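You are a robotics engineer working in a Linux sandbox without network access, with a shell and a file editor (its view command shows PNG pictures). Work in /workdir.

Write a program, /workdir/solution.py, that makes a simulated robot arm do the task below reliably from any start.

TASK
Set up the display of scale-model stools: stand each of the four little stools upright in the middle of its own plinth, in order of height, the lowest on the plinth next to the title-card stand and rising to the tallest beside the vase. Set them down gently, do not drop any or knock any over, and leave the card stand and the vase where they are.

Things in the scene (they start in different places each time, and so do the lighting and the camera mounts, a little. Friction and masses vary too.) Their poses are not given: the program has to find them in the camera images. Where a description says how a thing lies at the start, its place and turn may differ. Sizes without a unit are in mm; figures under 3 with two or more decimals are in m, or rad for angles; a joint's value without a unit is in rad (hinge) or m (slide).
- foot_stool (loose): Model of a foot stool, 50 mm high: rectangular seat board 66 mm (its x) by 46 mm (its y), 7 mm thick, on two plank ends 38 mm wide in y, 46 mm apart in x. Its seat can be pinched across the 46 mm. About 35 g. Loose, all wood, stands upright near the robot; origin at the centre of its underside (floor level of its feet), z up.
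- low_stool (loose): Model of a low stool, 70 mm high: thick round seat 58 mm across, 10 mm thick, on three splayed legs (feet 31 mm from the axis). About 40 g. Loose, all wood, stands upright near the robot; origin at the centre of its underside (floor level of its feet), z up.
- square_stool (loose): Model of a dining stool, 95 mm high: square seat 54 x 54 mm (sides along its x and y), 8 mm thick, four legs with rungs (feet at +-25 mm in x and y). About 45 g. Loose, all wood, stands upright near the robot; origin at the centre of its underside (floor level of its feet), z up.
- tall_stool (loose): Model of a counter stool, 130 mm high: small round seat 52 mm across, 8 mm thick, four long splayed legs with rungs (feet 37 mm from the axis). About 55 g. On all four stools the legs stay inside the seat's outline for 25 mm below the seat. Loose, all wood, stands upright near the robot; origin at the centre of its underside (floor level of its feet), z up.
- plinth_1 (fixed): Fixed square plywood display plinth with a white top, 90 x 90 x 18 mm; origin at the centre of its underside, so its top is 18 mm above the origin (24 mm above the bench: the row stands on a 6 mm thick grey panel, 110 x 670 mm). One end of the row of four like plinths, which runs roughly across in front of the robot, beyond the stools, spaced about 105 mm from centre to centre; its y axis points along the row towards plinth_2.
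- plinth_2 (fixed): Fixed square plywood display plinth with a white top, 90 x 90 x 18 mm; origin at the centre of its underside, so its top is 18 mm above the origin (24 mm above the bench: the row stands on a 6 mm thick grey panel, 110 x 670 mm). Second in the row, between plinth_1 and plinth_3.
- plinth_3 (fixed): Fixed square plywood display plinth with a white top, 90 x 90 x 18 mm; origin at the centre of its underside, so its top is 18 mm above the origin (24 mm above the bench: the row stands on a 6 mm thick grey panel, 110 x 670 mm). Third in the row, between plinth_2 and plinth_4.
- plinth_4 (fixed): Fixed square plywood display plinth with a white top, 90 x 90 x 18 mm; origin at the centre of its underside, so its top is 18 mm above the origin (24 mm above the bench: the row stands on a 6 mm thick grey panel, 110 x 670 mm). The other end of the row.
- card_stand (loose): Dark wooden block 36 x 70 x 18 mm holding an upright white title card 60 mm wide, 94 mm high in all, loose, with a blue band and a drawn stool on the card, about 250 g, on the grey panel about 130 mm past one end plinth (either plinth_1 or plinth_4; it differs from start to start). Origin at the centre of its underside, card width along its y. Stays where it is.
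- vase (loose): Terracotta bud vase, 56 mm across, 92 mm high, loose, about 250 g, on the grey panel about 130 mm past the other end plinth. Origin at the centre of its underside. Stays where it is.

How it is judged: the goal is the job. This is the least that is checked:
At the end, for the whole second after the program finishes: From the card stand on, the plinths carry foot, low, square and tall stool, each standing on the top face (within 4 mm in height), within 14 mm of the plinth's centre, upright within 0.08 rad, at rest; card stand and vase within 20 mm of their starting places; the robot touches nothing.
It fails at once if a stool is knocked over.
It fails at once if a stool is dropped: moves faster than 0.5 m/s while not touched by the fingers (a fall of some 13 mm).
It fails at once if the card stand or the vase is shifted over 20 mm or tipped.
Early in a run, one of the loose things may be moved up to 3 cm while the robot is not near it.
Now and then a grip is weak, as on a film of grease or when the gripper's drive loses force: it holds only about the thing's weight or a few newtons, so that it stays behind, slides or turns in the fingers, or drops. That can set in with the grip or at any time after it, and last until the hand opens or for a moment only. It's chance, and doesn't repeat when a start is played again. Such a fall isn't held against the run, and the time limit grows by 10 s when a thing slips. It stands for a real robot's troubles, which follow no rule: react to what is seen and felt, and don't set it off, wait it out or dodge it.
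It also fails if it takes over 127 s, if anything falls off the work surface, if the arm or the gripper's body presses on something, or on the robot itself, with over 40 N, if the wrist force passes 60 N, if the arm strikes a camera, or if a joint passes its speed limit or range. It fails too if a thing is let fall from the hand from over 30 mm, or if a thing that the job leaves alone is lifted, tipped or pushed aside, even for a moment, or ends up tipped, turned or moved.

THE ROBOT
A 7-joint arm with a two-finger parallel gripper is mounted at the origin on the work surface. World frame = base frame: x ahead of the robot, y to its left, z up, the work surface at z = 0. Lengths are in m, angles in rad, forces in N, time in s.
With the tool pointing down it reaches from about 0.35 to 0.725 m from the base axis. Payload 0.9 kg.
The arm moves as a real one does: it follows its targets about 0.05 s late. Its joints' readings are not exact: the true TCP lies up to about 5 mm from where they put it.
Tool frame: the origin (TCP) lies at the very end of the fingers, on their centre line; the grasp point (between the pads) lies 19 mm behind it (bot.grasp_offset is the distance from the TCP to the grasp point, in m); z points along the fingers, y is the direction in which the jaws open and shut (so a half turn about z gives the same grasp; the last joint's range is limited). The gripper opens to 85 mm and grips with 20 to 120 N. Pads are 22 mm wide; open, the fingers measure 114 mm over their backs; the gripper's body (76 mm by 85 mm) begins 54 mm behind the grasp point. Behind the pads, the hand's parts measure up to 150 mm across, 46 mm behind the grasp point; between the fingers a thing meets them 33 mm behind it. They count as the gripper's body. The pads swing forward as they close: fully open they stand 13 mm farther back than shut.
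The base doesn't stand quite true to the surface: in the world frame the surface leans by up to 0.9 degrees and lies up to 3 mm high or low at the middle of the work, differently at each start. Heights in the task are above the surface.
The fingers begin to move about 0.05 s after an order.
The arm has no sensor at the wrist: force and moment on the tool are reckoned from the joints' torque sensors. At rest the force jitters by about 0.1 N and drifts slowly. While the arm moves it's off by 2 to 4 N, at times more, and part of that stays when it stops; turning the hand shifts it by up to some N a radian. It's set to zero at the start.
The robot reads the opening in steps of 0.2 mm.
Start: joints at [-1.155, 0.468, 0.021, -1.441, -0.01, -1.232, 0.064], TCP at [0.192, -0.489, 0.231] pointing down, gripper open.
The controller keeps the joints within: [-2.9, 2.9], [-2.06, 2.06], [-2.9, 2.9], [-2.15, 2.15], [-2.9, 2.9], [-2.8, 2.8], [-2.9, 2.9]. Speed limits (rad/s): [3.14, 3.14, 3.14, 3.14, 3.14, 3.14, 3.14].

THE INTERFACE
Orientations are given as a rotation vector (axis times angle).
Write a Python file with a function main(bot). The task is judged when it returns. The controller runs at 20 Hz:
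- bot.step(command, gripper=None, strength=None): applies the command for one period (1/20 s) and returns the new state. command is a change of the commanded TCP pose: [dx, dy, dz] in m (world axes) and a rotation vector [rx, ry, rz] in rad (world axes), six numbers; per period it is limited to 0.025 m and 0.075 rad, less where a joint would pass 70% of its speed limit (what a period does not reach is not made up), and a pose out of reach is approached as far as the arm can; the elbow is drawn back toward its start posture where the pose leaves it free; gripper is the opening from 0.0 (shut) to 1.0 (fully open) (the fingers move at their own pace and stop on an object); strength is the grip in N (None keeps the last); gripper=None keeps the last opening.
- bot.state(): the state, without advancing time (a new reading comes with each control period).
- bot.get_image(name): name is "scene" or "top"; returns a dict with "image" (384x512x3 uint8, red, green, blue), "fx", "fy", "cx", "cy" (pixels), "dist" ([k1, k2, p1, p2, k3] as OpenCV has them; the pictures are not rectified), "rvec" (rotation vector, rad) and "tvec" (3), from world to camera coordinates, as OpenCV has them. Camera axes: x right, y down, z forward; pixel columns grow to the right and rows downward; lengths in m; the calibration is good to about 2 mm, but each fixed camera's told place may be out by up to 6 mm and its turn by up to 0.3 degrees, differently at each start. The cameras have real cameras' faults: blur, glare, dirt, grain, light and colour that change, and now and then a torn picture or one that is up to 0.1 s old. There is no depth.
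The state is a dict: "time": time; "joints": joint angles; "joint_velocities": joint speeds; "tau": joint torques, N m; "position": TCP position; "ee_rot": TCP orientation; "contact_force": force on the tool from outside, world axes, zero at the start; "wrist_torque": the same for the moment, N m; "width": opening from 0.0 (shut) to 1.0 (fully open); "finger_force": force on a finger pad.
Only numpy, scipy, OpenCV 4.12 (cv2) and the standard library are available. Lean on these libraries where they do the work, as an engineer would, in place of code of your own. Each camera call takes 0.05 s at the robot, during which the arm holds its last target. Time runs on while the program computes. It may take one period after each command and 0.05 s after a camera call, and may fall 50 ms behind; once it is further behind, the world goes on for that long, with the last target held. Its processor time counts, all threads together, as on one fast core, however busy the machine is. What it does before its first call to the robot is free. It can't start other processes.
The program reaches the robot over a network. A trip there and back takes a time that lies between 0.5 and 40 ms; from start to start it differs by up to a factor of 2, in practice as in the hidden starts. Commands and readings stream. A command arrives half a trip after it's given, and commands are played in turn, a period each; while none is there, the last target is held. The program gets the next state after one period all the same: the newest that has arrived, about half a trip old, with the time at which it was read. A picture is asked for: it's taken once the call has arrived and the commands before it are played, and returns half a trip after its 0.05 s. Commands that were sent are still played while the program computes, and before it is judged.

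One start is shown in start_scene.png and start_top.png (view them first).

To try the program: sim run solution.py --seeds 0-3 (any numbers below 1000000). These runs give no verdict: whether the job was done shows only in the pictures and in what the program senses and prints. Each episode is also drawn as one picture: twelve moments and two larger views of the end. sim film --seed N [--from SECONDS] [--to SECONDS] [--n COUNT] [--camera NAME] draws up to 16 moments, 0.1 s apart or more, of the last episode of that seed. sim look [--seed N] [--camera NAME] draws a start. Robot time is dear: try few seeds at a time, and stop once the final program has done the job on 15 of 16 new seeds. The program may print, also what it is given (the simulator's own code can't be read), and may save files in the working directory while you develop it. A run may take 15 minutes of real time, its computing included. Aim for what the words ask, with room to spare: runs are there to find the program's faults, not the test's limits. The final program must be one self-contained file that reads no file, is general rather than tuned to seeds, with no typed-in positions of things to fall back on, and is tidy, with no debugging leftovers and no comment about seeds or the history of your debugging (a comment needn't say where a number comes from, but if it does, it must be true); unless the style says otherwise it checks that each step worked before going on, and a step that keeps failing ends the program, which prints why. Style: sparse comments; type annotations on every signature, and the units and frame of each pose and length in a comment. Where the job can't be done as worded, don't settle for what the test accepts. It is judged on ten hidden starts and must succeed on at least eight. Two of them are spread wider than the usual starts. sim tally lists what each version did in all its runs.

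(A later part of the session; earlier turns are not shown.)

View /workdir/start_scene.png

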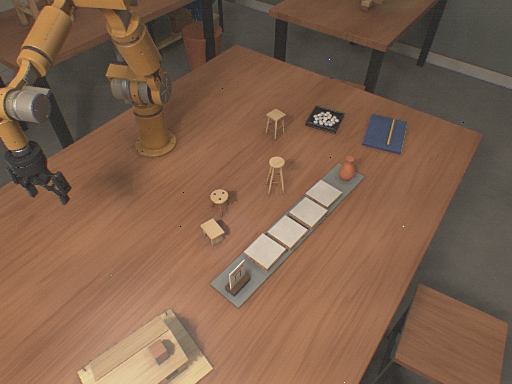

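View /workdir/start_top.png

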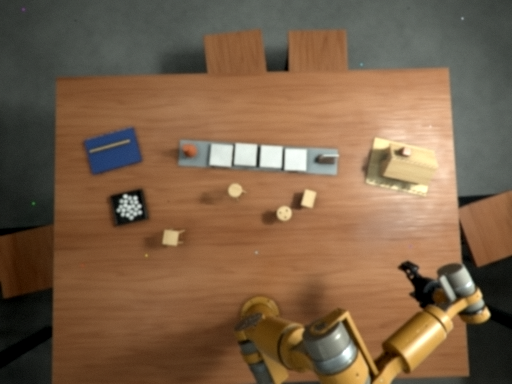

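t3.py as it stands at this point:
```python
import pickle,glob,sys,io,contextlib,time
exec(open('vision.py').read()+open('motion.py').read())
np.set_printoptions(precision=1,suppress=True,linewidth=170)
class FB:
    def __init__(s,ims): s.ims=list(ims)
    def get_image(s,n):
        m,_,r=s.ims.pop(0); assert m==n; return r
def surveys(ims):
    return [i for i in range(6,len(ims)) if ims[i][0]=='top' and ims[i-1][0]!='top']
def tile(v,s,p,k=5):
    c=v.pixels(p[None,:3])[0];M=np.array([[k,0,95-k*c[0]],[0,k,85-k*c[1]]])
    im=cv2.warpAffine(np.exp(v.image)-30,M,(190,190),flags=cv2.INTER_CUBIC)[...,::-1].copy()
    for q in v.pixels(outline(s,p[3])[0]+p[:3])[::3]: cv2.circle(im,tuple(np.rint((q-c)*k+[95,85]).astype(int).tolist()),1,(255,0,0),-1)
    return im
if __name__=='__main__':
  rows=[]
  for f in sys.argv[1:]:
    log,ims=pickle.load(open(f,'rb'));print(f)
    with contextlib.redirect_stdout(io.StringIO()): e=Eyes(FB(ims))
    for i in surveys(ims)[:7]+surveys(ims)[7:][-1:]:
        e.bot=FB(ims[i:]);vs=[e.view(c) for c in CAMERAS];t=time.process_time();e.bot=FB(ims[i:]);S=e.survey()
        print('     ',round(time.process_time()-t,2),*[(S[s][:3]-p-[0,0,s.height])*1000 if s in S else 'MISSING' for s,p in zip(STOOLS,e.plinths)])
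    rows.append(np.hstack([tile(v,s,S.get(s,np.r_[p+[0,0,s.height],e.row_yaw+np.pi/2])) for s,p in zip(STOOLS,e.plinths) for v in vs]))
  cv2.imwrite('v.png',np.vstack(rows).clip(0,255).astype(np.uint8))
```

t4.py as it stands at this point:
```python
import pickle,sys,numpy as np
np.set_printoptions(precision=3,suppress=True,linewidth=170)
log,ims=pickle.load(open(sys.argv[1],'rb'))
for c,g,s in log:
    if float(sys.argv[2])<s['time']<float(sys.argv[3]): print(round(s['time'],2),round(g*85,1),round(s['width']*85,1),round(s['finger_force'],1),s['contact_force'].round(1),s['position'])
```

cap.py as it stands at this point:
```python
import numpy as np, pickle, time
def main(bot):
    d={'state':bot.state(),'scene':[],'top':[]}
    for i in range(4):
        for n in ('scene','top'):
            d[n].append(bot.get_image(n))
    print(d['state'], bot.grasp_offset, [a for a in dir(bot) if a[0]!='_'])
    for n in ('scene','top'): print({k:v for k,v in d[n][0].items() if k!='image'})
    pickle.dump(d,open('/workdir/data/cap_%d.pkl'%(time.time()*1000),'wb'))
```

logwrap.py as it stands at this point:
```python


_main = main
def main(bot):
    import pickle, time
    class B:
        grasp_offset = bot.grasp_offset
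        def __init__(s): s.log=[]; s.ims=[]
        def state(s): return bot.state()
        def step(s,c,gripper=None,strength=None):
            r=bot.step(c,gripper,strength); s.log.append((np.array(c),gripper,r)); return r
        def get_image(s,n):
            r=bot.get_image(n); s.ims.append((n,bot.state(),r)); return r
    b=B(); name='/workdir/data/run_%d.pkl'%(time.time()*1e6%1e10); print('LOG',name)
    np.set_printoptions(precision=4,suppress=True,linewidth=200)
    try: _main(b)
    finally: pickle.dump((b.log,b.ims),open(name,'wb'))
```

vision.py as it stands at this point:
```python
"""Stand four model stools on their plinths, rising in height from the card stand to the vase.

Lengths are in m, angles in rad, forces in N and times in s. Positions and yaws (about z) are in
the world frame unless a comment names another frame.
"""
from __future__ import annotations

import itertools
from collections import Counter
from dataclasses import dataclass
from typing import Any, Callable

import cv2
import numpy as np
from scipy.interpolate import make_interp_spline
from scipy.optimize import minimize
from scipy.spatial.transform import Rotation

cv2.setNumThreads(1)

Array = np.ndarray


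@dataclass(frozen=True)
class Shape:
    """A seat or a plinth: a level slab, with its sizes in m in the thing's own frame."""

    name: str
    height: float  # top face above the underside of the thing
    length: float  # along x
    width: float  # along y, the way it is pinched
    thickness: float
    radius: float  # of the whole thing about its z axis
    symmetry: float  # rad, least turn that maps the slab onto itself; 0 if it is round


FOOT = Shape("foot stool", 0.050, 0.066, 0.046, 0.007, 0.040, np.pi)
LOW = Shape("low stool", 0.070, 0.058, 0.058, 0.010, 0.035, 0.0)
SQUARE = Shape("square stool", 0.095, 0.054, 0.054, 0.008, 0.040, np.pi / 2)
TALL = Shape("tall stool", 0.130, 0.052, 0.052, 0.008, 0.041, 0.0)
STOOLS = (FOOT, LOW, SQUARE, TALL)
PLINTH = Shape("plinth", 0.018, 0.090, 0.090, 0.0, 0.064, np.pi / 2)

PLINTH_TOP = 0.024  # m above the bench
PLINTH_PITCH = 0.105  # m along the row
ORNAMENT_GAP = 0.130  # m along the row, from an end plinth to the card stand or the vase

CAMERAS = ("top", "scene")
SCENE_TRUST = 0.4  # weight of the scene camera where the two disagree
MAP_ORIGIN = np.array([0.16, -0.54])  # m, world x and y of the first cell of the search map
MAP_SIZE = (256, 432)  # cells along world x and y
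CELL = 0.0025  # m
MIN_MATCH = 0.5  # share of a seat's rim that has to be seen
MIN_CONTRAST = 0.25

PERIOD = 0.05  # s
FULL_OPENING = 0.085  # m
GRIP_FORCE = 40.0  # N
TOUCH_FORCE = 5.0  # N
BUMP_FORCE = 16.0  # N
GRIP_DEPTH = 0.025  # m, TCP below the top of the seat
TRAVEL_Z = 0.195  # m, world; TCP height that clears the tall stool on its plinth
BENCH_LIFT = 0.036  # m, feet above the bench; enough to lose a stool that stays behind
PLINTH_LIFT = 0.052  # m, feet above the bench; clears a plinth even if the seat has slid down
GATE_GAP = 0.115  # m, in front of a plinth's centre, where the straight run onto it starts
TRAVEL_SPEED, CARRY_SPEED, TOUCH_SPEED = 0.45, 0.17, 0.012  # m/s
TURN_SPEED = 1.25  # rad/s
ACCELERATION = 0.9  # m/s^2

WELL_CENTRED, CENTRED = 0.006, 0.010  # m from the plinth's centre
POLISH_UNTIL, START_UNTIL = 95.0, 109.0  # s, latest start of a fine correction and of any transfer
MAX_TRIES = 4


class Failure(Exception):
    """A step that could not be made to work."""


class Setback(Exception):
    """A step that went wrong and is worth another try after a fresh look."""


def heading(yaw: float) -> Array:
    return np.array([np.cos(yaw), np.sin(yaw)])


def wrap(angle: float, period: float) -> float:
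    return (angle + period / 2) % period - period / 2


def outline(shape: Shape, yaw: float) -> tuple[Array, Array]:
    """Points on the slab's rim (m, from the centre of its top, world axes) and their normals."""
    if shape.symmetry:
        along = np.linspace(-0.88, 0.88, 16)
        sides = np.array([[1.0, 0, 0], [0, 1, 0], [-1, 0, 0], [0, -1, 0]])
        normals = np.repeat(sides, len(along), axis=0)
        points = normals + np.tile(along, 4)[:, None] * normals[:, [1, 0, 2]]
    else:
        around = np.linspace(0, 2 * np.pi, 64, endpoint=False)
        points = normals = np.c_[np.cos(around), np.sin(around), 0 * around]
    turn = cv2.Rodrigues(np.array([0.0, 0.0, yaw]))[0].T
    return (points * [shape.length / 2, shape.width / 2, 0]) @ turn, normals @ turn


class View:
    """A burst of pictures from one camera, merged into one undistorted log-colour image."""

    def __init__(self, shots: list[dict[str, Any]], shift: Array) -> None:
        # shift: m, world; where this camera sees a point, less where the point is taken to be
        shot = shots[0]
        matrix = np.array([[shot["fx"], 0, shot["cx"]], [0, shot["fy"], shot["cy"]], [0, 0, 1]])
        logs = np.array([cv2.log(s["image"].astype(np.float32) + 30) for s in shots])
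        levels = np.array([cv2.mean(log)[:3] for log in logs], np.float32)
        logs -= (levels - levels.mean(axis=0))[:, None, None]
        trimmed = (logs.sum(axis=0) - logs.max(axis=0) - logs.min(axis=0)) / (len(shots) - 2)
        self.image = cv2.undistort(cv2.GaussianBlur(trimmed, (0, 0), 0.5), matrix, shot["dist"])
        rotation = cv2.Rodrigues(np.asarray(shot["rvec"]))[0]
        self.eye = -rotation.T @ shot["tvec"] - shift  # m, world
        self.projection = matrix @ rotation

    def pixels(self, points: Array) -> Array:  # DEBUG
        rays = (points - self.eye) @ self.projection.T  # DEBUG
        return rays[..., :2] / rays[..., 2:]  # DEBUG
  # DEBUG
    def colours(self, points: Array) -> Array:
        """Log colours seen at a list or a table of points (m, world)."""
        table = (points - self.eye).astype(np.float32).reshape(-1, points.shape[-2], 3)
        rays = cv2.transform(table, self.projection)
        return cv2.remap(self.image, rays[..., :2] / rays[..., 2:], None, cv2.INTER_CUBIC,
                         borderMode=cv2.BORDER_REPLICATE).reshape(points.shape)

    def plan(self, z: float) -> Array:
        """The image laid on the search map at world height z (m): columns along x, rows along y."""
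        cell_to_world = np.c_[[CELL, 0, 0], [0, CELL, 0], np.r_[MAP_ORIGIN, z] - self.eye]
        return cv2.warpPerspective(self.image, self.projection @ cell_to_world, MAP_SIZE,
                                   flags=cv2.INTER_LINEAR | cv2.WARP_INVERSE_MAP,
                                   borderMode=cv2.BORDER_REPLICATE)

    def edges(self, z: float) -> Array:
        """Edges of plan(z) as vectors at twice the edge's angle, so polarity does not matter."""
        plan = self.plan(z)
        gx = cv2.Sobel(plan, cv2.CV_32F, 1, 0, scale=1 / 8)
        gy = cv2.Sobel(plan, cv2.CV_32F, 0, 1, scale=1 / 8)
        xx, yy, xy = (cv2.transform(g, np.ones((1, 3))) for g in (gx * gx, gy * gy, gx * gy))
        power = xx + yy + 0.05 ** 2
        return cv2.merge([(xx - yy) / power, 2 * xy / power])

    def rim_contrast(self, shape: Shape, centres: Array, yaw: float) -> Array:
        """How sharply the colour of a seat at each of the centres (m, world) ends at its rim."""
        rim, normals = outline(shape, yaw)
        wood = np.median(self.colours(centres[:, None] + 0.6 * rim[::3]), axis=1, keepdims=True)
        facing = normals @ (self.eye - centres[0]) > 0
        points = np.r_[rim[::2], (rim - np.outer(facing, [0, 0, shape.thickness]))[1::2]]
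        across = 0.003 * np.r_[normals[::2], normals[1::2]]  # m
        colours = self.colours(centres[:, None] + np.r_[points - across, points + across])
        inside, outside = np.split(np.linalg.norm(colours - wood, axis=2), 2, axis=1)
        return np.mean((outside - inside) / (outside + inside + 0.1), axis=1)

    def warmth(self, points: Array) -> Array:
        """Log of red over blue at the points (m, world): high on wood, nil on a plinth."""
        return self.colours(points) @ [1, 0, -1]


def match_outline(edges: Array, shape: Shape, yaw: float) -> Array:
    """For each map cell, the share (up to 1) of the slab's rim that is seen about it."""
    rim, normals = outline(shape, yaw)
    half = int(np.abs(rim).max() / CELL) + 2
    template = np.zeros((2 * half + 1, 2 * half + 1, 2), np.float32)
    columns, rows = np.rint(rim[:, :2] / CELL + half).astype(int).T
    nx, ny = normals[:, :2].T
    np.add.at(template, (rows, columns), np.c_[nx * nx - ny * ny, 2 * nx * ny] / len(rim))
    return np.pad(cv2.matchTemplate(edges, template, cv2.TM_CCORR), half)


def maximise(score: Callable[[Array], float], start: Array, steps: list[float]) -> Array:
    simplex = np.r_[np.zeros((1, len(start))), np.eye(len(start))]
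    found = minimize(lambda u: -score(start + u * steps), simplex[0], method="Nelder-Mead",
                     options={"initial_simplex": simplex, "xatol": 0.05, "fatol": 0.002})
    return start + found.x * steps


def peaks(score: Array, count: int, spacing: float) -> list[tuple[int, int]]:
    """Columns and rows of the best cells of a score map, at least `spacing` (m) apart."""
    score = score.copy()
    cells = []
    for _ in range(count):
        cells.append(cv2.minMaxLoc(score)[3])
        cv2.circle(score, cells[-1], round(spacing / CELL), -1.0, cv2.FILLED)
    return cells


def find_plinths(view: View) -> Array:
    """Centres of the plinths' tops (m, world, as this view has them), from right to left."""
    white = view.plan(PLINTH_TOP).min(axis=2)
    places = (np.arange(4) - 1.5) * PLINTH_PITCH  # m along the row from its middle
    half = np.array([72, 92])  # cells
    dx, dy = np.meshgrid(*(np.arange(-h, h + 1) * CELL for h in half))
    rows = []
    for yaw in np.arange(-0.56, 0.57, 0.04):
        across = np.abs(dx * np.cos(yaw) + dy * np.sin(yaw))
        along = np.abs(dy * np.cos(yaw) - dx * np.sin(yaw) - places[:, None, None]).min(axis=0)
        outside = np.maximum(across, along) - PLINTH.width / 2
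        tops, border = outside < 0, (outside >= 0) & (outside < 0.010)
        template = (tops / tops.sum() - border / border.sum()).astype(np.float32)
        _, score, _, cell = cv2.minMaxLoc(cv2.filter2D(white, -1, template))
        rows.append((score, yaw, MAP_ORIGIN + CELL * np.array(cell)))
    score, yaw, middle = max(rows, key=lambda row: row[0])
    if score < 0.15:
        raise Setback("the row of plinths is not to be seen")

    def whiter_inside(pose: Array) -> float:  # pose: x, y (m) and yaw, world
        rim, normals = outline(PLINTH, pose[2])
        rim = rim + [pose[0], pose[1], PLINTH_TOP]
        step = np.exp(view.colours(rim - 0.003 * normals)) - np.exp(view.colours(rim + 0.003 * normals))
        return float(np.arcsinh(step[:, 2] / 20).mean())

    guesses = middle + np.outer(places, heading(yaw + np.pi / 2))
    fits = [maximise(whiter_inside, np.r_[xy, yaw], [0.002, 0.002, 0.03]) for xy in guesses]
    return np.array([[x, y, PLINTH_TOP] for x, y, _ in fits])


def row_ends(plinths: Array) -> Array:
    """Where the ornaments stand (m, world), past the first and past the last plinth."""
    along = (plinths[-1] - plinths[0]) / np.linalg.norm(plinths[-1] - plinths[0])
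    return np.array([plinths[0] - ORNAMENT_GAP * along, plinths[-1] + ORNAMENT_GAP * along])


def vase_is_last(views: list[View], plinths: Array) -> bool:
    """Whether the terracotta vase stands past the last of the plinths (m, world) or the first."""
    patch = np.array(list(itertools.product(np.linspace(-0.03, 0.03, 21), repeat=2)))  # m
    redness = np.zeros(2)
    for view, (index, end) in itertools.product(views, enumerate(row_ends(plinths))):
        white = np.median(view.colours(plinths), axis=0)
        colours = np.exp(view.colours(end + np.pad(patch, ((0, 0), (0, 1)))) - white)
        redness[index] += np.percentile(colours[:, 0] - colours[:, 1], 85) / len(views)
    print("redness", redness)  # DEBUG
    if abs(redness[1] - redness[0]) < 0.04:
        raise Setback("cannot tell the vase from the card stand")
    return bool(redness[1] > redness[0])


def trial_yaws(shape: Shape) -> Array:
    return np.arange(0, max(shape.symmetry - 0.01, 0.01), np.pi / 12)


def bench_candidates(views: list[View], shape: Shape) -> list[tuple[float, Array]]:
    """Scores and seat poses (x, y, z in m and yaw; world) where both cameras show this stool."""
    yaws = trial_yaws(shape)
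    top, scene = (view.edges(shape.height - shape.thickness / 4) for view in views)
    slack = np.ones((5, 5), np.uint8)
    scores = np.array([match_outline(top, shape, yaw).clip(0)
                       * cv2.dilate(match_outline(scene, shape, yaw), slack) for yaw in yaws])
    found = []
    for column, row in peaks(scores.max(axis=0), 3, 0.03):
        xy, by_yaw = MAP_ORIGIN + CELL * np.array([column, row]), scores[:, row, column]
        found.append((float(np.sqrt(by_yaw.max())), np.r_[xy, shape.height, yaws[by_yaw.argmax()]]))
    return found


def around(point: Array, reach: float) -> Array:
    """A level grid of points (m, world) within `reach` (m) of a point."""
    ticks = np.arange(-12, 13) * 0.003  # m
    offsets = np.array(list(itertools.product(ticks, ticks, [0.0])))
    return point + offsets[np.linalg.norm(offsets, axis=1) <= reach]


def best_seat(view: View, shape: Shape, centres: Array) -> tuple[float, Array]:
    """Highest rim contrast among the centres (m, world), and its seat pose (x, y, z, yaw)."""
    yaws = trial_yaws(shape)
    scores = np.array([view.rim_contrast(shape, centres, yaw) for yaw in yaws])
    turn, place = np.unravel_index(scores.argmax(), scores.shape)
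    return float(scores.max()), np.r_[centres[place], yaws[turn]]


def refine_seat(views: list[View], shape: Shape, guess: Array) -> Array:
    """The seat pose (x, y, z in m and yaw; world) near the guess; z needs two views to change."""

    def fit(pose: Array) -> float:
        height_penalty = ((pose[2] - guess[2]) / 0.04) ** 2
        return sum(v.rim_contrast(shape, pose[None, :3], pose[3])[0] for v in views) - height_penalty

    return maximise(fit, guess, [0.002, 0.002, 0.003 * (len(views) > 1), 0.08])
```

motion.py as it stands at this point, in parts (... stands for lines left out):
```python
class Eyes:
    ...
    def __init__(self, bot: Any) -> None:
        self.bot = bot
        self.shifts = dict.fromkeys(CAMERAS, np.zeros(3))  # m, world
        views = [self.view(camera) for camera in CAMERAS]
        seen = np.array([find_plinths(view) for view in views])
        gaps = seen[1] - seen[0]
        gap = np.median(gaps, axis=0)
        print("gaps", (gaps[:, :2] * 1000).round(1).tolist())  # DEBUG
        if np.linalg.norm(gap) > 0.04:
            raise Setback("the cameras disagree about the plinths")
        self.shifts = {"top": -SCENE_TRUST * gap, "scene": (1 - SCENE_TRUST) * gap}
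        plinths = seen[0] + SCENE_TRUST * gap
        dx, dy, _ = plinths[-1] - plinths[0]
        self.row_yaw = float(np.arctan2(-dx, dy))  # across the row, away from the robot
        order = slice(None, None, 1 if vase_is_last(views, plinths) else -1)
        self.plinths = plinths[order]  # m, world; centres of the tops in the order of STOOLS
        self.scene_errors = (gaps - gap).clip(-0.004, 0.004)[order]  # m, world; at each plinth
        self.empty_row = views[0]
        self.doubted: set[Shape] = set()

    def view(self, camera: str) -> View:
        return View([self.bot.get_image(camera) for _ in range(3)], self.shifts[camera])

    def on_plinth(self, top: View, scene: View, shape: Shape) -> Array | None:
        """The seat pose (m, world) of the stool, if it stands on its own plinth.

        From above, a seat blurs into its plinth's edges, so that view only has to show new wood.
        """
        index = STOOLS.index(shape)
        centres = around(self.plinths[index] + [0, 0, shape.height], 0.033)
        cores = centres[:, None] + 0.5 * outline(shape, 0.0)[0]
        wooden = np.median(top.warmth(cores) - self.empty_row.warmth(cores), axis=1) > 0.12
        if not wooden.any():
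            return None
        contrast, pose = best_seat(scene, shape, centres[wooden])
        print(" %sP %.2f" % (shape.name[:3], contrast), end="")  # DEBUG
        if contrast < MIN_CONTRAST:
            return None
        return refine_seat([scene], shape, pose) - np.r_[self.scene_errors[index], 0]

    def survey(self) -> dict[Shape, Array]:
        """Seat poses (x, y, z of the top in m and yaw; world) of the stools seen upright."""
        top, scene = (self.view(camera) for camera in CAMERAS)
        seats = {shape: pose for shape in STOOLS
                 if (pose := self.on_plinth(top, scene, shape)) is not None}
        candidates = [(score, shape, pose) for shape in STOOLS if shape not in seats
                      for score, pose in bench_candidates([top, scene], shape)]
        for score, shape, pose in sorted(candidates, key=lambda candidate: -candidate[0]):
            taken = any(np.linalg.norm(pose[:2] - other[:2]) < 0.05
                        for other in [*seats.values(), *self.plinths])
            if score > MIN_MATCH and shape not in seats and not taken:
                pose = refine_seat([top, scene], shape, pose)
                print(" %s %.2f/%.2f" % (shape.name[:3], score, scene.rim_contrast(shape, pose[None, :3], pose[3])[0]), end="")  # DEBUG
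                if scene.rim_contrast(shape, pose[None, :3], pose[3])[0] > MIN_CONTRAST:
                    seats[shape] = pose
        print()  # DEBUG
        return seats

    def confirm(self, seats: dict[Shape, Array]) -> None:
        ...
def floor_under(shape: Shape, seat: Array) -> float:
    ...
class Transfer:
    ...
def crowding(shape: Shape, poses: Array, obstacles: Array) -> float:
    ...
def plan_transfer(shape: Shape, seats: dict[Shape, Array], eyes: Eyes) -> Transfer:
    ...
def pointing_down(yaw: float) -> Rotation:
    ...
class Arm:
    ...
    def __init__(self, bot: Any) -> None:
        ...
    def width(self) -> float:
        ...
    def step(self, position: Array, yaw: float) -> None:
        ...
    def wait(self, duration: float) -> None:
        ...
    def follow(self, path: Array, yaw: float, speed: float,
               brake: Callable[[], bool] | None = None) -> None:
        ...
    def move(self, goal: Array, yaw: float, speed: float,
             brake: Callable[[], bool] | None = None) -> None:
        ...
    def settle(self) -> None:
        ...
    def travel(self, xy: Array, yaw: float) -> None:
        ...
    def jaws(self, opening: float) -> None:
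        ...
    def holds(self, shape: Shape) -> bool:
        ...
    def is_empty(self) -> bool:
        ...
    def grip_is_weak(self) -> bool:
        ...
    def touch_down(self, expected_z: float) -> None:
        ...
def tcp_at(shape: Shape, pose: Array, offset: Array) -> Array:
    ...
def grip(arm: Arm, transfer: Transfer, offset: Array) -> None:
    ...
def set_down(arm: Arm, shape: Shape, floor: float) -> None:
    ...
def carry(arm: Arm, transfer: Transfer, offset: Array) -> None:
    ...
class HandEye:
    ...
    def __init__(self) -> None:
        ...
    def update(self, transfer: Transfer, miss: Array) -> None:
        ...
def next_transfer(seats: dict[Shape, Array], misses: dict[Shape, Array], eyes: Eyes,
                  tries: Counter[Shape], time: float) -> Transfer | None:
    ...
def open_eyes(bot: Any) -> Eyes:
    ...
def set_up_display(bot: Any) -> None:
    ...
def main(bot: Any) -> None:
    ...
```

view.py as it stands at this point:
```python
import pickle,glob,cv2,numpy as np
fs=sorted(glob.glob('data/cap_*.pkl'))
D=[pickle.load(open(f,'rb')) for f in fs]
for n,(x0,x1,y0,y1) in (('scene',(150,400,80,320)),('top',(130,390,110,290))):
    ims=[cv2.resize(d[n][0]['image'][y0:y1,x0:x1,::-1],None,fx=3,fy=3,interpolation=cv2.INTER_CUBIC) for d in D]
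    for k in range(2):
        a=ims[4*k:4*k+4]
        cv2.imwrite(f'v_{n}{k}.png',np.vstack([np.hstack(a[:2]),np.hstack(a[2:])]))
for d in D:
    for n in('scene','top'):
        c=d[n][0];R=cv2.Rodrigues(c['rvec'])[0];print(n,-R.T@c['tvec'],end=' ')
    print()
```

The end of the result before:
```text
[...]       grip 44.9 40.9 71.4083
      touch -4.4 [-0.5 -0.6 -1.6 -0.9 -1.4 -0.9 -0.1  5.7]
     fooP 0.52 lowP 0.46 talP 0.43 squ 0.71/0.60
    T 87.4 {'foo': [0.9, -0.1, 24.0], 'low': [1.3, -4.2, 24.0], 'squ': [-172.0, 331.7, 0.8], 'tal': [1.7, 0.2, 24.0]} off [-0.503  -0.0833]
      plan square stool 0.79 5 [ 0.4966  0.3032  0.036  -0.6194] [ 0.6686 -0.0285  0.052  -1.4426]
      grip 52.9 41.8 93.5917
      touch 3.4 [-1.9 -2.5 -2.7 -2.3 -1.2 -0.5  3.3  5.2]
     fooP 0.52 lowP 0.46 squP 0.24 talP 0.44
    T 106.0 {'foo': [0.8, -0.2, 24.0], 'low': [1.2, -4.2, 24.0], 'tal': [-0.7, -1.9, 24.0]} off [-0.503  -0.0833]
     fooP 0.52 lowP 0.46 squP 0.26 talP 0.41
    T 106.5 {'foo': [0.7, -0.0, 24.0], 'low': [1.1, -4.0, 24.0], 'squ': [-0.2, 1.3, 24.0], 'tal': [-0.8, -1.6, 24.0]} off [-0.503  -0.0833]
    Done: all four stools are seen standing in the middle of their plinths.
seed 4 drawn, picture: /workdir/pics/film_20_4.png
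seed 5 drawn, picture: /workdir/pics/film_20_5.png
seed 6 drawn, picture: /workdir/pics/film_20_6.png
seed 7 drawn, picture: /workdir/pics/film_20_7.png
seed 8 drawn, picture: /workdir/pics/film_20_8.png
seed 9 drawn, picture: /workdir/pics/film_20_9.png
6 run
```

```bash
cd /workdir; ls -la data/run_9*; python3 t3.py data/run_9633835920.pkl data/run_9625007896.pkl data/run_9534590074.pkl data/run_9534481989.pkl data/run_9534579744.pkl >/dev/null; sim film --seed 4 --from 22.5 --to 32 --n 12; python3 t4.py data/run_9633835920.pkl 29 32.4 | awk 'NR%3==0'; sed -i "s/%(time.time()\*1e6%1e10)/%(int.from_bytes(__import__('os').urandom(4))+int(bot.state()['joints'][0]*1e12)%1000000)/" logwrap.py
```

View /workdir/v.png

```text
-rw-r--r-- 1 agent agent 29207654 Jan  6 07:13 data/run_9534481989.pkl
-rw-r--r-- 1 agent agent 45556838 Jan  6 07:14 data/run_9534579744.pkl
-rw-r--r-- 1 agent agent 34626619 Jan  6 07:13 data/run_9534590074.pkl
-rw-r--r-- 1 agent agent 45565801 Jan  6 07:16 data/run_9625007896.pkl
-rw-r--r-- 1 agent agent 49084502 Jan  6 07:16 data/run_9633835920.pkl
picture: /workdir/pics/part_0_4.png
29.11 42.0 49.7 41.1 [-0.3 -0.7  0. ] [0.451 0.122 0.106]
29.26 42.0 51.1 1.5 [-1.3  0.3 -0.4] [0.449 0.121 0.107]
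29.41 42.0 51.1 1.3 [-0.  -0.9 -2.3] [0.45  0.121 0.116]
29.56 42.0 51.1 1.2 [-0.4 -3.5 -0.7] [0.451 0.121 0.121]
29.71 42.0 51.1 1.2 [-0.8 -2.6 -1. ] [0.451 0.122 0.121]
29.86 42.0 51.1 1.4 [-1.7 -1.2 -1.4] [0.452 0.122 0.12 ]
30.01 42.0 51.1 1.5 [ 0.3 -0.  -1.8] [0.451 0.122 0.117]
30.16 42.0 51.1 1.6 [-1.1 -0.9 -1. ] [0.451 0.122 0.115]
30.31 42.0 51.1 1.6 [-0.6 -0.1 -0.2] [0.451 0.122 0.113]
30.46 42.0 51.1 1.7 [-1.  -1.1 -0.2] [0.451 0.121 0.111]
30.61 42.0 51.1 1.4 [ 0.3 -1.7 -0.8] [0.451 0.121 0.109]
30.76 42.0 51.1 1.4 [-0.5 -0.9 -0.2] [0.451 0.121 0.107]
30.91 42.0 51.1 1.4 [-0.8 -0.6 -0.2] [0.451 0.121 0.105]
31.06 42.0 51.1 1.4 [-0.8  0.1 -0.8] [0.451 0.121 0.103]
31.21 42.0 51.1 1.4 [-1.3  0.3 -1.2] [0.451 0.121 0.101]
31.36 42.0 51.1 1.4 [-2.  -0.8 -0.7] [0.451 0.121 0.1  ]
31.51 42.0 51.1 1.4 [-2.5 -0.9  0.5] [0.451 0.121 0.098]
31.66 42.0 51.1 1.4 [-1.3 -0.3 -1.2] [0.451 0.121 0.096]
31.81 42.0 51.1 1.4 [-1.4 -1.7 -1.2] [0.451 0.121 0.094]
31.96 42.0 51.1 1.4 [-0.5 -0.4 -2.1] [0.45  0.121 0.092]
32.11 42.0 51.1 1.4 [ 0.5 -1.4 -2.5] [0.45  0.121 0.091]
32.26 55.1 53.1 0.0 [ 0.3 -0.4 -2.4] [0.45  0.121 0.092]
```

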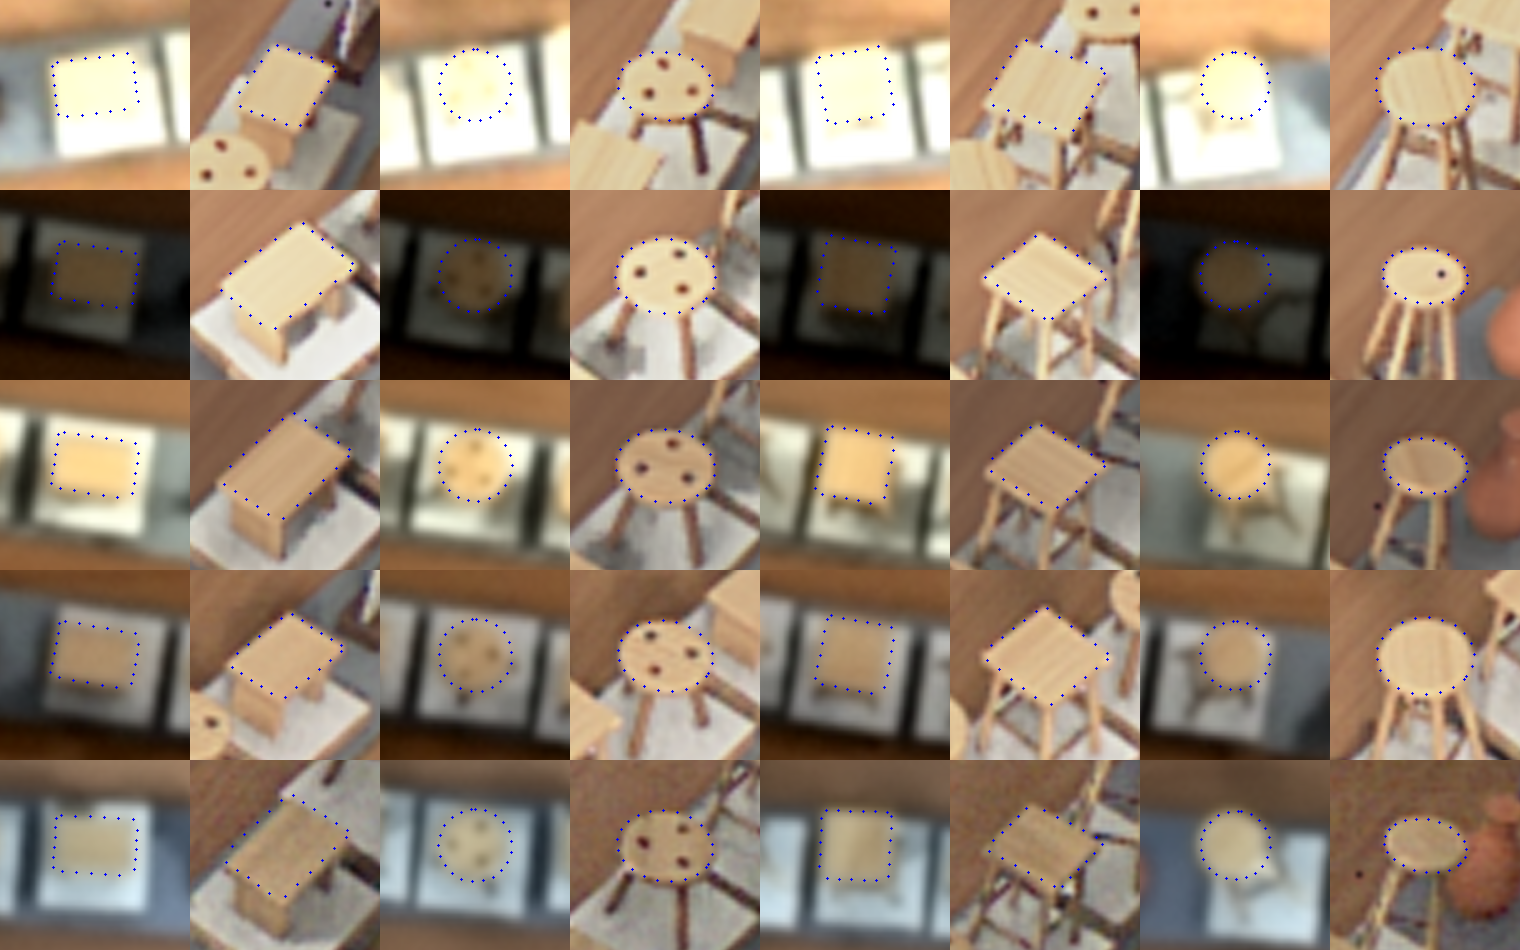

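View /workdir/pics/part_0_4.png

```bash
cd /workdir; cat > cap.py <<'E'
import pickle
def main(bot):
    d={n:[bot.get_image(n) for _ in range(3)] for n in ('top','scene')}
    k=int(d['top'][0]['tvec'][0]*1e9)%1000000;print(k)
    pickle.dump(d,open('/workdir/data/cap_2_%06d.pkl'%k,'wb'))
E
sim run cap.py --seeds 100-139 | grep -vE 'peaks|printed' | paste - - | awk '{printf "%s%s ",$2,$NF}' | tee capmap.txt; echo
python3 - <<'E'
s=open('vision.py').read()
a=s.index('    def warmth');b=s.index('def match_outline')
s=s[:a]+'''    def tint(self, points: Array) -> Array:
        """Logs of red over green and of red over blue at the points (m, world)."""
        colours = self.colours(points)
        return colours[..., :1] - colours[..., 1:]


'''+s[b:]
open('vision.py','w').write(s)
s=open('motion.py').read()
s=s.replace("self.empty_row = views[0]","self.empty_row = View(shots[1], self.shifts[\"scene\"])")
s=s.replace('''        self.shifts = dict.fromkeys(CAMERAS, np.zeros(3))  # m, world
        views = [self.view(camera) for camera in CAMERAS]
''','''        shots = [self.burst(camera) for camera in CAMERAS]
        views = [View(burst, np.zeros(3)) for burst in shots]
''')
s=s.replace('''    def view(self, camera: str) -> View:
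        return View([self.bot.get_image(camera) for _ in range(3)], self.shifts[camera])
''','''    def burst(self, camera: str) -> list[dict[str, Any]]:
        return [self.bot.get_image(camera) for _ in range(3)]

    def view(self, camera: str) -> View:
        return View(self.burst(camera), self.shifts[camera])
''')
s=s.replace("def on_plinth(self, top: View, scene","def on_plinth(self, scene").replace("self.on_plinth(top, scene","self.on_plinth(scene").replace("so that view only has to show new wood.","so only the scene camera is used.")
s=s.replace('''        wooden = np.median(top.warmth(cores) - self.empty_row.warmth(cores), axis=1) > 0.12
''','''        tints, white = scene.tint(cores), np.median(self.empty_row.tint(self.plinths), axis=0)
        change = np.linalg.norm(tints - self.empty_row.tint(cores), axis=2)
        wooden = (np.median(tints[..., 1], axis=1) > white[1] + 0.15) & (np.median(change, axis=1) > 0.07)
''').replace("0.5 * outline(shape, 0.0)[0]","0.6 * outline(shape, 0.0)[0][::2]")
s=s.replace('''print(" %sP %.2f" % (shape.name[:3], contrast), end="")''','''k = np.linalg.norm(centres - pose[:3], axis=1).argmin(); print(" %sP %.2f(%.2f %.2f)" % (shape.name[:3], contrast, np.median(tints[k, :, 1]) - white[1], np.median(change[k])), end="")''')
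open('motion.py','w').write(s)
E
cat > t6.py <<'E'
from t3 import *
for f in sorted(glob.glob('data/cap_*.pkl')):
    d=pickle.load(open(f,'rb'));ims=[(n,0,r) for n in CAMERAS for r in d[n][:3]]*2
    o=io.StringIO()
    with contextlib.redirect_stdout(o):
        try:
            e=Eyes(FB(ims));S=e.survey();n=len(S);pl=[]
            while (t:=next_transfer(S,{s:p[:2]-e.plinths[STOOLS.index(s),:2] for s,p in S.items()},e,Counter(),0)):
                pl.append('%s%d/%.1f'%(t.shape.name[0],t.route[1,2]*1000,t.cost));S[t.shape]=np.r_[t.route[-1,:2],t.shape.height+.024,0]
            print(n,'err%.1f'%(abs(e.scene_errors).max()*1000),'r%.3f'%np.hypot(*e.plinths[:,:2].T).max(),'y%.2f'%e.row_yaw,*pl)
        except Setback as x: print('FAIL',x)
    L=o.getvalue().split('\n');print(f[-10:-4],*L[1:])
E
sed -i 's/print("redness", redness)/print("red %.2f" % abs(redness[1] - redness[0]))/' vision.py
python3 t6.py;python3 t3.py data/run_* | grep -E '^ [a-z]'
```

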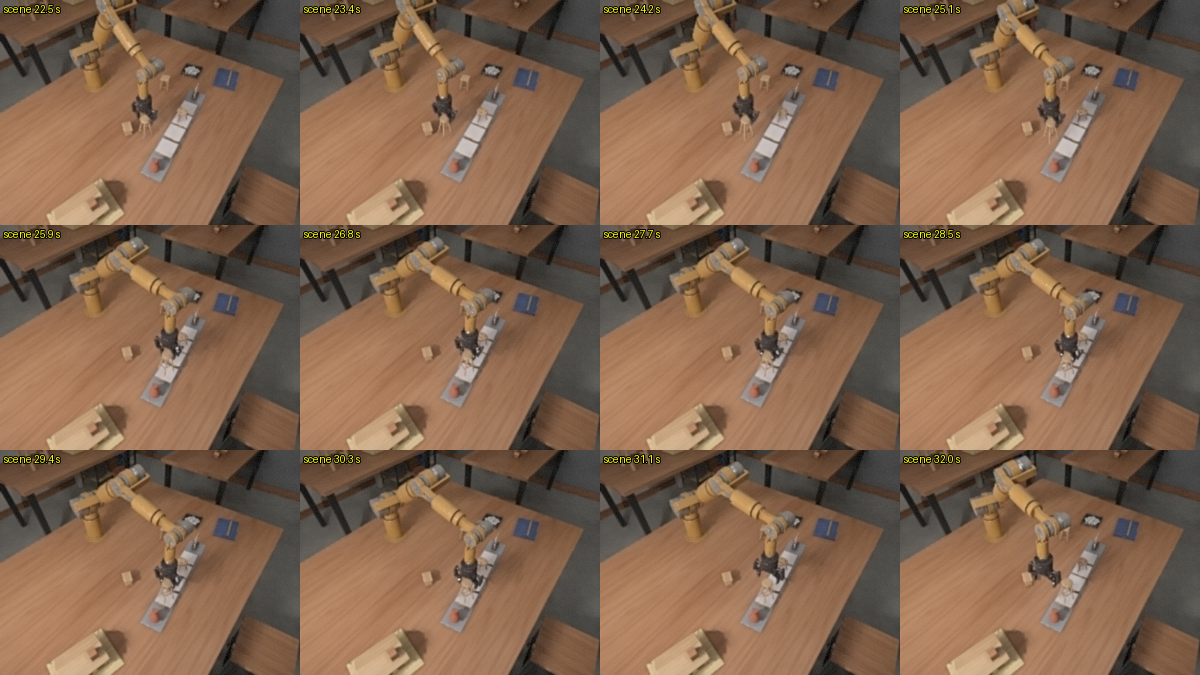

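```text
100:728827 101:67175 102:502080 103:260933 104:190408 105:116534 106:946679 107:130806 108:637891 109:460874 110:179712 111:458514 112:62951 113:731677 114:937718 115:785403 116:386964 117:86031 118:108437 119:710382 120:922873 121:124968 122:108864 123:873269 124:979551 125:200258 126:221902 127:404308 128:736317 129:822997 130:215791 131:814664 132:649432 133:474590 134:995908 135:103717 136:222755 137:537905 138:586842 139:692911 runrun 
245383 red 0.19  low 0.94/0.57 tal 0.91/0.63 foo 0.90/0.68 squ 0.71/0.57 4 err1.1 r0.691 y0.17 l36/0.4 f36/0.5 s36/0.6 t36/0.6 
245398 red 0.21  tal 0.89/0.53 foo 0.88/0.68 low 0.88/0.48 squ 0.79/0.58 4 err1.6 r0.668 y0.02 t36/0.4 l79/0.8 f36/0.5 s36/0.6 
245490 red 0.22  low 0.88/0.50 tal 0.88/0.51 foo 0.76/0.68 squ 0.76/0.60 4 err0.8 r0.716 y-0.08 l36/0.4 s36/0.5 f36/0.5 t36/0.5 
245552 red 0.17  low 0.89/0.59 foo 0.69/0.55 tal 0.67/0.61 squ 0.66/0.52 4 err2.8 r0.710 y-0.14 f36/0.6 t36/0.5 l36/0.5 s36/0.6 
251394 red 0.20  low 0.88/0.48 squ 0.87/0.65 tal 0.82/0.43 foo 0.67/0.49 4 err2.3 r0.706 y-0.06 l36/0.4 s36/0.8 t102/1.2 f36/0.6 
251586 red 0.23  low 0.93/0.58 tal 0.92/0.63 foo 0.87/0.67 squ 0.70/0.52 4 err0.9 r0.678 y-0.14 l36/0.5 f36/0.5 s36/0.5 t36/0.6 
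251665 red 0.21  low 0.92/0.54 tal 0.87/0.53 squ 0.85/0.64 foo 0.79/0.67 4 err2.0 r0.693 y-0.13 t36/0.4 f57/0.8 l36/0.5 s36/0.7 
251746 red 0.21  low 0.90/0.49 tal 0.85/0.55 squ 0.76/0.58 foo 0.75/0.58 4 err1.9 r0.700 y0.17 l36/0.4 t36/0.6 f36/0.5 s36/0.6 
062951 red 0.19  low 0.87/0.47 tal 0.83/0.47 squ 0.82/0.59 foo 0.78/0.64 4 err1.7 r0.693 y-0.08 l36/0.6 t36/0.4 f124/1.2 s36/0.6 
067175 red 0.20  low 0.92/0.57 tal 0.90/0.62 squ 0.88/0.69 foo 0.80/0.65 4 err0.7 r0.685 y-0.06 l36/0.5 f124/1.3 s36/1.5 t36/0.6 
086031 red 0.24  low 0.92/0.64 tal 0.85/0.51 squ 0.76/0.68 foo 0.61/0.34 4 err2.4 r0.708 y0.06 s102/1.1 t102/1.1 l36/0.6 f36/2.2 
103717 red 0.27  low 0.89/0.49 tal 0.86/0.48 squ 0.81/0.54 foo 0.79/0.54 4 err1.1 r0.628 y-0.08 s36/0.4 l36/0.7 t36/0.8 f36/0.5 
108437 red 0.15  low 0.84/0.51 squ 0.77/0.66 foo 0.77/0.63 tal 0.75/0.55 4 err0.9 r0.711 y0.12 t36/0.5 s36/0.7 l36/0.5 f36/0.5 
108864 red 0.22  low 0.95/0.62 foo 0.85/0.56 tal 0.85/0.48 squ 0.78/0.65 4 err1.0 r0.641 y0.02 l36/0.4 s36/0.5 t36/0.9 f36/0.8 
116534 red 0.18  tal 0.88/0.61 low 0.87/0.59 squ 0.77/0.57 foo 0.76/0.60 4 err2.0 r0.713 y0.04 s36/0.6 f36/0.5 t36/0.6 l36/0.6 
124968 red 0.19  tal 0.89/0.58 low 0.89/0.47 squ 0.83/0.69 foo 0.79/0.73 4 err1.0 r0.681 y-0.06 f36/0.8 l36/0.5 s36/0.7 t36/0.6 
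130806 red 0.23  low 0.94/0.64 tal 0.85/0.51 squ 0.84/0.69 foo 0.69/0.43 4 err1.0 r0.721 y0.16 l36/0.5 s36/0.5 t36/0.6 f36/0.5 
179712 red 0.18  tal 0.90/0.59 low 0.90/0.60 squ 0.79/0.56 foo 0.76/0.62 4 err1.6 r0.662 y0.13 l36/0.4 s79/0.9 t79/0.9 f36/0.6 
190408 red 0.15  tal 0.90/0.57 foo 0.90/0.69 low 0.88/0.48 squ 0.82/0.57 4 err0.7 r0.707 y-0.08 t36/0.4 s36/0.9 f36/0.4 l36/0.6 
200258 red 0.22  tal 0.90/0.57 low 0.90/0.54 squ 0.84/0.60 foo 0.77/0.71 4 err1.0 r0.679 y-0.18 f36/0.4 s36/0.4 l36/0.6 t36/0.6 
215791 red 0.22  low 0.89/0.51 foo 0.80/0.64 tal 0.78/0.48 squ 0.74/0.54 4 err1.2 r0.653 y-0.02 t79/0.8 l79/0.8 f124/1.1 s36/0.6 
221902 red 0.20  low 0.91/0.61 tal 0.84/0.51 squ 0.82/0.60 foo 0.80/0.69 4 err1.6 r0.614 y0.17 s36/0.5 t36/0.6 f36/0.6 l36/0.6 
222755 red 0.21  low 0.92/0.62 tal 0.84/0.47 squ 0.77/0.55 foo 0.76/0.72 4 err1.1 r0.625 y0.14 s36/0.6 f36/0.4 l36/0.6 t36/0.6 
260933 red 0.23  low 0.93/0.57 foo 0.88/0.80 squ 0.86/0.61 tal 0.83/0.50 4 err1.0 r0.688 y-0.16 l36/0.4 s36/0.5 t36/0.6 f36/5.8 
386964 red 0.19  squ 0.75/0.67 tal 0.74/0.39 low 0.74/0.45 foo 0.68/0.54 4 err0.9 r0.625 y0.03 t36/0.4 l79/0.8 f36/0.5 s36/0.7 
404308 red 0.20  low 0.93/0.57 foo 0.86/0.56 tal 0.78/0.36 squ 0.78/0.60 4 err1.0 r0.658 y0.03 s36/0.4 f36/0.4 l36/0.6 t36/0.6 
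458514 red 0.20  tal 0.91/0.64 low 0.91/0.51 squ 0.82/0.59 foo 0.78/0.70 4 err1.9 r0.682 y0.03 s36/0.4 f36/0.5 l36/0.6 t36/0.6 
460874 red 0.16  tal 0.92/0.61 low 0.88/0.63 foo 0.88/0.73 squ 0.82/0.64 4 err2.2 r0.664 y-0.12 t36/0.4 s36/0.5 l79/0.9 f36/0.5 
474590 red 0.19  low 0.93/0.59 tal 0.86/0.51 squ 0.81/0.65 foo 0.75/0.68 4 err0.9 r0.679 y0.07 s36/0.5 t36/0.6 l79/0.8 f36/0.5 
502080 red 0.15  foo 0.90/0.67 low 0.88/0.51 squ 0.84/0.62 tal 0.66/0.44 4 err1.6 r0.636 y-0.10 l36/0.4 s79/0.8 f36/0.5 t36/0.6 
537905 red 0.19  low 0.83/0.43 foo 0.69/0.53 2 err1.7 r0.563 y0.01 f160/1.4 l160/1.4 
586842 red 0.25  low 0.90/0.56 tal 0.85/0.53 squ 0.83/0.66 foo 0.68/0.59 4 err4.0 r0.663 y0.16 f36/0.4 t36/0.4 l36/0.5 s36/0.7 
637891 red 0.16  low 0.92/0.63 tal 0.88/0.51 foo 0.88/0.72 squ 0.83/0.66 4 err1.1 r0.641 y0.03 l36/0.4 s36/0.6 f36/0.7 t36/0.7 
649432 red 0.18  low 0.92/0.57 foo 0.87/0.71 squ 0.75/0.68 tal 0.65/0.36 4 err0.7 r0.712 y0.03 f36/0.5 s36/0.4 l36/0.8 t36/0.6 
692911 red 0.16  low 0.89/0.55 tal 0.82/0.50 foo 0.76/0.61 squ 0.72/0.70 4 err1.8 r0.638 y0.08 s79/0.8 f36/0.6 l36/0.6 t36/0.6 
710382 red 0.19  foo 0.89/0.67 low 0.87/0.48 tal 0.86/0.55 squ 0.81/0.67 4 err1.1 r0.671 y-0.13 f36/0.5 t36/0.4 l36/0.5 s36/0.7 
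728827 red 0.23  low 0.92/0.52 tal 0.90/0.55 squ 0.80/0.67 foo 0.71/0.56 4 err1.5 r0.703 y0.19 f36/0.6 t36/0.4 l36/0.5 s36/0.6 
731677 red 0.19  tal 0.87/0.56 low 0.85/0.42 foo 0.81/0.71 squ 0.80/0.54 4 err1.2 r0.695 y-0.09 s36/0.4 t36/0.5 f36/0.4 l36/0.6 
736317 red 0.19  low 0.88/0.51 tal 0.84/0.49 foo 0.79/0.55 squ 0.73/0.48 4 err1.4 r0.709 y0.05 f36/0.5 t36/0.4 l36/0.5 s36/0.6 
785403 red 0.19  foo 0.85/0.66 low 0.83/0.50 tal 0.78/0.44 squ 0.70/0.53 4 err2.1 r0.687 y0.15 f36/0.4 l36/0.5 s36/0.5 t36/0.6 
814664 red 0.21  low 0.93/0.61 foo 0.88/0.65 tal 0.87/0.54 squ 0.84/0.68 4 err0.7 r0.664 y-0.15 s36/0.5 l36/0.5 t36/0.6 f36/0.6 
822997 red 0.17  low 0.89/0.49 tal 0.89/0.55 foo 0.86/0.66 squ 0.80/0.61 4 err0.5 r0.668 y0.13 f36/0.4 l36/0.6 t36/0.4 s36/0.6 
873269 red 0.24  low 0.88/0.45 tal 0.82/0.50 foo 0.77/0.67 squ 0.65/0.50 4 err1.1 r0.663 y-0.13 f36/0.5 t36/0.5 l124/1.2 s36/0.6 
922873 red 0.20  tal 0.92/0.60 low 0.90/0.49 foo 0.90/0.73 squ 0.86/0.57 4 err2.3 r0.715 y-0.10 f36/0.4 s36/0.4 l36/0.6 t36/0.6 
937718 red 0.19  low 0.94/0.60 squ 0.89/0.65 tal 0.85/0.54 foo 0.77/0.72 4 err0.7 r0.677 y0.14 s36/0.4 f36/0.4 l36/0.6 t36/0.5 
946679 red 0.26  tal 0.91/0.52 low 0.88/0.50 squ 0.87/0.54 foo 0.76/0.65 4 err2.2 r0.676 y-0.11 t36/0.4 f57/0.8 s36/0.6 l36/0.6 
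979551 red 0.21  tal 0.93/0.55 low 0.91/0.55 squ 0.86/0.64 foo 0.79/0.46 4 err1.8 r0.685 y-0.11 l79/0.8 t36/0.9 f36/0.6 s36/0.6 
995908 red 0.17  low 0.87/0.54 tal 0.83/0.48 squ 0.79/0.56 foo 0.72/0.36 4 err0.4 r0.678 y-0.16 t36/0.6 f36/0.4 l36/0.6 s36/0.6 
 tal 0.88/0.51 low 0.88/0.51 squ 0.76/0.60 foo 0.75/0.68
 low 0.89/0.51 tal 0.88/0.51 squ 0.76/0.60 foo 0.76/0.67
 lowP 0.44(0.35 0.36) tal 0.88/0.51 squ 0.76/0.60 foo 0.76/0.67
 lowP 0.44(0.35 0.36) squP 0.44(0.34 0.21) tal 0.88/0.50 foo 0.76/0.66
 fooP 0.44(0.33 0.32) lowP 0.44(0.36 0.36) squP 0.42(0.34 0.21) tal 0.88/0.51
 fooP 0.44(0.33 0.32) lowP 0.42(0.35 0.35) squP 0.43(0.34 0.21) tal 0.88/0.50
 fooP 0.45(0.32 0.31) lowP 0.43(0.35 0.35) squP 0.45(0.34 0.21) talP 0.47(0.35 0.12)
 fooP 0.46(0.33 0.18) lowP 0.42(0.35 0.34) squP 0.44(0.34 0.21) talP 0.46(0.35 0.12)
 low 0.89/0.56 foo 0.69/0.53 squ 0.67/0.53 tal 0.66/0.60
 fooP 0.40(0.31 0.34) squP 0.14(0.43 0.07) low 0.89/0.54 tal 0.67/0.60 squ 0.67/0.51
 fooP 0.40(0.31 0.33) lowP 0.45(0.29 0.31) talP 0.02(0.40 0.07) tal 0.69/0.57 squ 0.66/0.52
 fooP 0.41(0.33 0.36) lowP 0.46(0.30 0.32) squP 0.17(0.19 0.22) talP 0.53(0.33 0.14) squ 0.65/0.51
 fooP 0.44(0.33 0.36) lowP 0.48(0.31 0.34) squP 0.43(0.34 0.24) talP 0.52(0.32 0.17)
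 fooP 0.42(0.33 0.36) lowP 0.48(0.33 0.36) squP 0.46(0.34 0.27) talP 0.48(0.32 0.16)
 fooP 0.44(0.34 0.36) lowP 0.47(0.31 0.34) squP 0.42(0.35 0.26) talP 0.52(0.32 0.16)
 fooP 0.42(0.28 0.30) lowP 0.49(0.28 0.28) squP 0.43(0.33 0.26) talP 0.53(0.32 0.15)
 tal 0.90/0.52 foo 0.88/0.68 low 0.88/0.48 squ 0.79/0.59
 tal 0.90/0.53 foo 0.88/0.67 low 0.88/0.49 squ 0.74/0.55
 tal 0.89/0.55 low 0.88/0.50 foo 0.88/0.67 squ 0.73/0.55
 talP 0.43(0.40 0.13) low 0.88/0.49 foo 0.87/0.68 squ 0.74/0.54
 lowP 0.39(0.39 0.39) talP 0.43(0.40 0.14) foo 0.87/0.68 squ 0.74/0.56
 fooP 0.62(0.33 0.35) lowP 0.41(0.39 0.40) talP 0.43(0.39 0.13) squ 0.74/0.55
 fooP 0.62(0.32 0.34) lowP 0.42(0.39 0.39) squP 0.51(0.38 0.20) talP 0.41(0.39 0.13)
 low 0.94/0.57 tal 0.91/0.64 foo 0.90/0.69 squ 0.71/0.57
 lowP 0.34(0.29 0.32) tal 0.91/0.62 foo 0.91/0.70 squ 0.71/0.57
 fooP 0.46(0.27 0.30) lowP 0.34(0.28 0.31) tal 0.91/0.63 squ 0.71/0.57
 fooP 0.46(0.28 0.29) lowP 0.36(0.29 0.32) squP 0.38(0.35 0.39) tal 0.91/0.62
 fooP 0.46(0.28 0.31) lowP 0.36(0.28 0.30) squP 0.37(0.36 0.39) tal 0.91/0.63
 fooP 0.46(0.28 0.32) lowP 0.35(0.31 0.33) squP 0.40(0.35 0.38) talP 0.47(0.29 0.28)
 fooP 0.48(0.29 0.25) lowP 0.36(0.28 0.31) squP 0.40(0.36 0.39) talP 0.47(0.31 0.24)
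 low 0.93/0.59 tal 0.92/0.63 foo 0.87/0.68 squ 0.70/0.53
 lowP 0.44(0.32 0.31) tal 0.92/0.63 foo 0.86/0.67 squ 0.70/0.52
 fooP 0.51(0.32 0.36) lowP 0.42(0.32 0.29) tal 0.92/0.64 squ 0.70/0.53
 fooP 0.50(0.32 0.35) lowP 0.44(0.32 0.33) squP 0.49(0.32 0.17) tal 0.92/0.64
 fooP 0.50(0.31 0.34) lowP 0.43(0.31 0.27) squP 0.49(0.30 0.18) talP 0.56(0.29 0.20)
 talP 0.09(0.40 0.07) low 0.88/0.51 squ 0.86/0.65 tal 0.82/0.44 foo 0.66/0.49
 talP 0.10(0.40 0.07) low 0.90/0.53 squ 0.87/0.65 tal 0.80/0.45 foo 0.69/0.51
 lowP 0.39(0.32 0.30) talP 0.12(0.44 0.07) squ 0.87/0.65 tal 0.78/0.41 foo 0.70/0.53
 lowP 0.41(0.31 0.24) squP 0.45(0.31 0.30) talP 0.16(0.41 0.09) tal 0.81/0.43 foo 0.66/0.49
 lowP 0.38(0.31 0.27) squP 0.41(0.34 0.34) talP 0.16(0.46 0.07) tal 0.78/0.44 foo 0.69/0.49
 lowP 0.39(0.31 0.26) squP 0.44(0.35 0.32) talP 0.52(0.32 0.14) foo 0.78/0.58
 fooP 0.42(0.28 0.29) lowP 0.40(0.31 0.27) squP 0.42(0.33 0.30) talP 0.51(0.31 0.13)
 fooP 0.43(0.28 0.30) lowP 0.40(0.30 0.26) squP 0.46(0.35 0.37) talP 0.49(0.31 0.13)
 low 0.91/0.54 tal 0.87/0.54 squ 0.85/0.64 foo 0.79/0.67
 low 0.91/0.54 tal 0.87/0.54 squ 0.85/0.64 foo 0.79/0.67
 talP 0.54(0.33 0.08) low 0.91/0.55 squ 0.84/0.64 foo 0.79/0.67
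 fooP 0.44(0.32 0.36) talP 0.53(0.32 0.08) low 0.91/0.54 squ 0.85/0.63
 fooP 0.47(0.33 0.37) lowP 0.50(0.33 0.34) talP 0.53(0.33 0.07) squ 0.85/0.64
 fooP 0.47(0.33 0.37) lowP 0.53(0.33 0.34) squP 0.48(0.32 0.21) talP 0.53(0.33 0.07)
 low 0.94/0.64 tal 0.94/0.61 squ 0.87/0.56 foo 0.84/0.70
 tal 0.94/0.61 low 0.94/0.64 squ 0.87/0.58 foo 0.84/0.71
 lowP 0.51(0.25 0.26) tal 0.94/0.62 squ 0.87/0.56 foo 0.84/0.70
 fooP 0.52(0.23 0.26) lowP 0.51(0.26 0.27) tal 0.94/0.62 squ 0.87/0.58
 fooP 0.52(0.22 0.25) lowP 0.53(0.25 0.26) squP 0.41(0.27 0.27) tal 0.94/0.62
 fooP 0.52(0.22 0.25) lowP 0.53(0.25 0.26) squP 0.46(0.27 0.27) talP 0.52(0.28 0.25)
 fooP 0.52(0.22 0.25) lowP 0.53(0.25 0.26) squP 0.46(0.27 0.27) talP 0.54(0.27 0.25)
 fooP 0.52(0.22 0.25) lowP 0.53(0.26 0.27) squP 0.44(0.27 0.27) talP 0.55(0.28 0.25)
 low 0.88/0.60 foo 0.82/0.75 tal 0.78/0.40 squ 0.76/0.56
 low 0.87/0.61 tal 0.83/0.39 foo 0.82/0.74 squ 0.72/0.59
 lowP 0.38(0.29 0.31) tal 0.82/0.39 foo 0.82/0.75 squ 0.72/0.59
 lowP 0.38(0.29 0.31) tal 0.84/0.45 foo 0.82/0.74 squ 0.72/0.59
 lowP 0.39(0.28 0.30) talP 0.42(0.30 0.32) foo 0.82/0.74 squ 0.71/0.59
 lowP 0.38(0.29 0.31) talP 0.42(0.31 0.35) foo 0.79/0.75 squ 0.71/0.60
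 fooP 0.52(0.28 0.38) lowP 0.46(0.27 0.28) talP 0.43(0.29 0.32) squ 0.71/0.60
 fooP 0.52(0.22 0.31) lowP 0.46(0.20 0.20) squP 0.47(0.18 0.16) talP 0.41(0.20 0.24)
```

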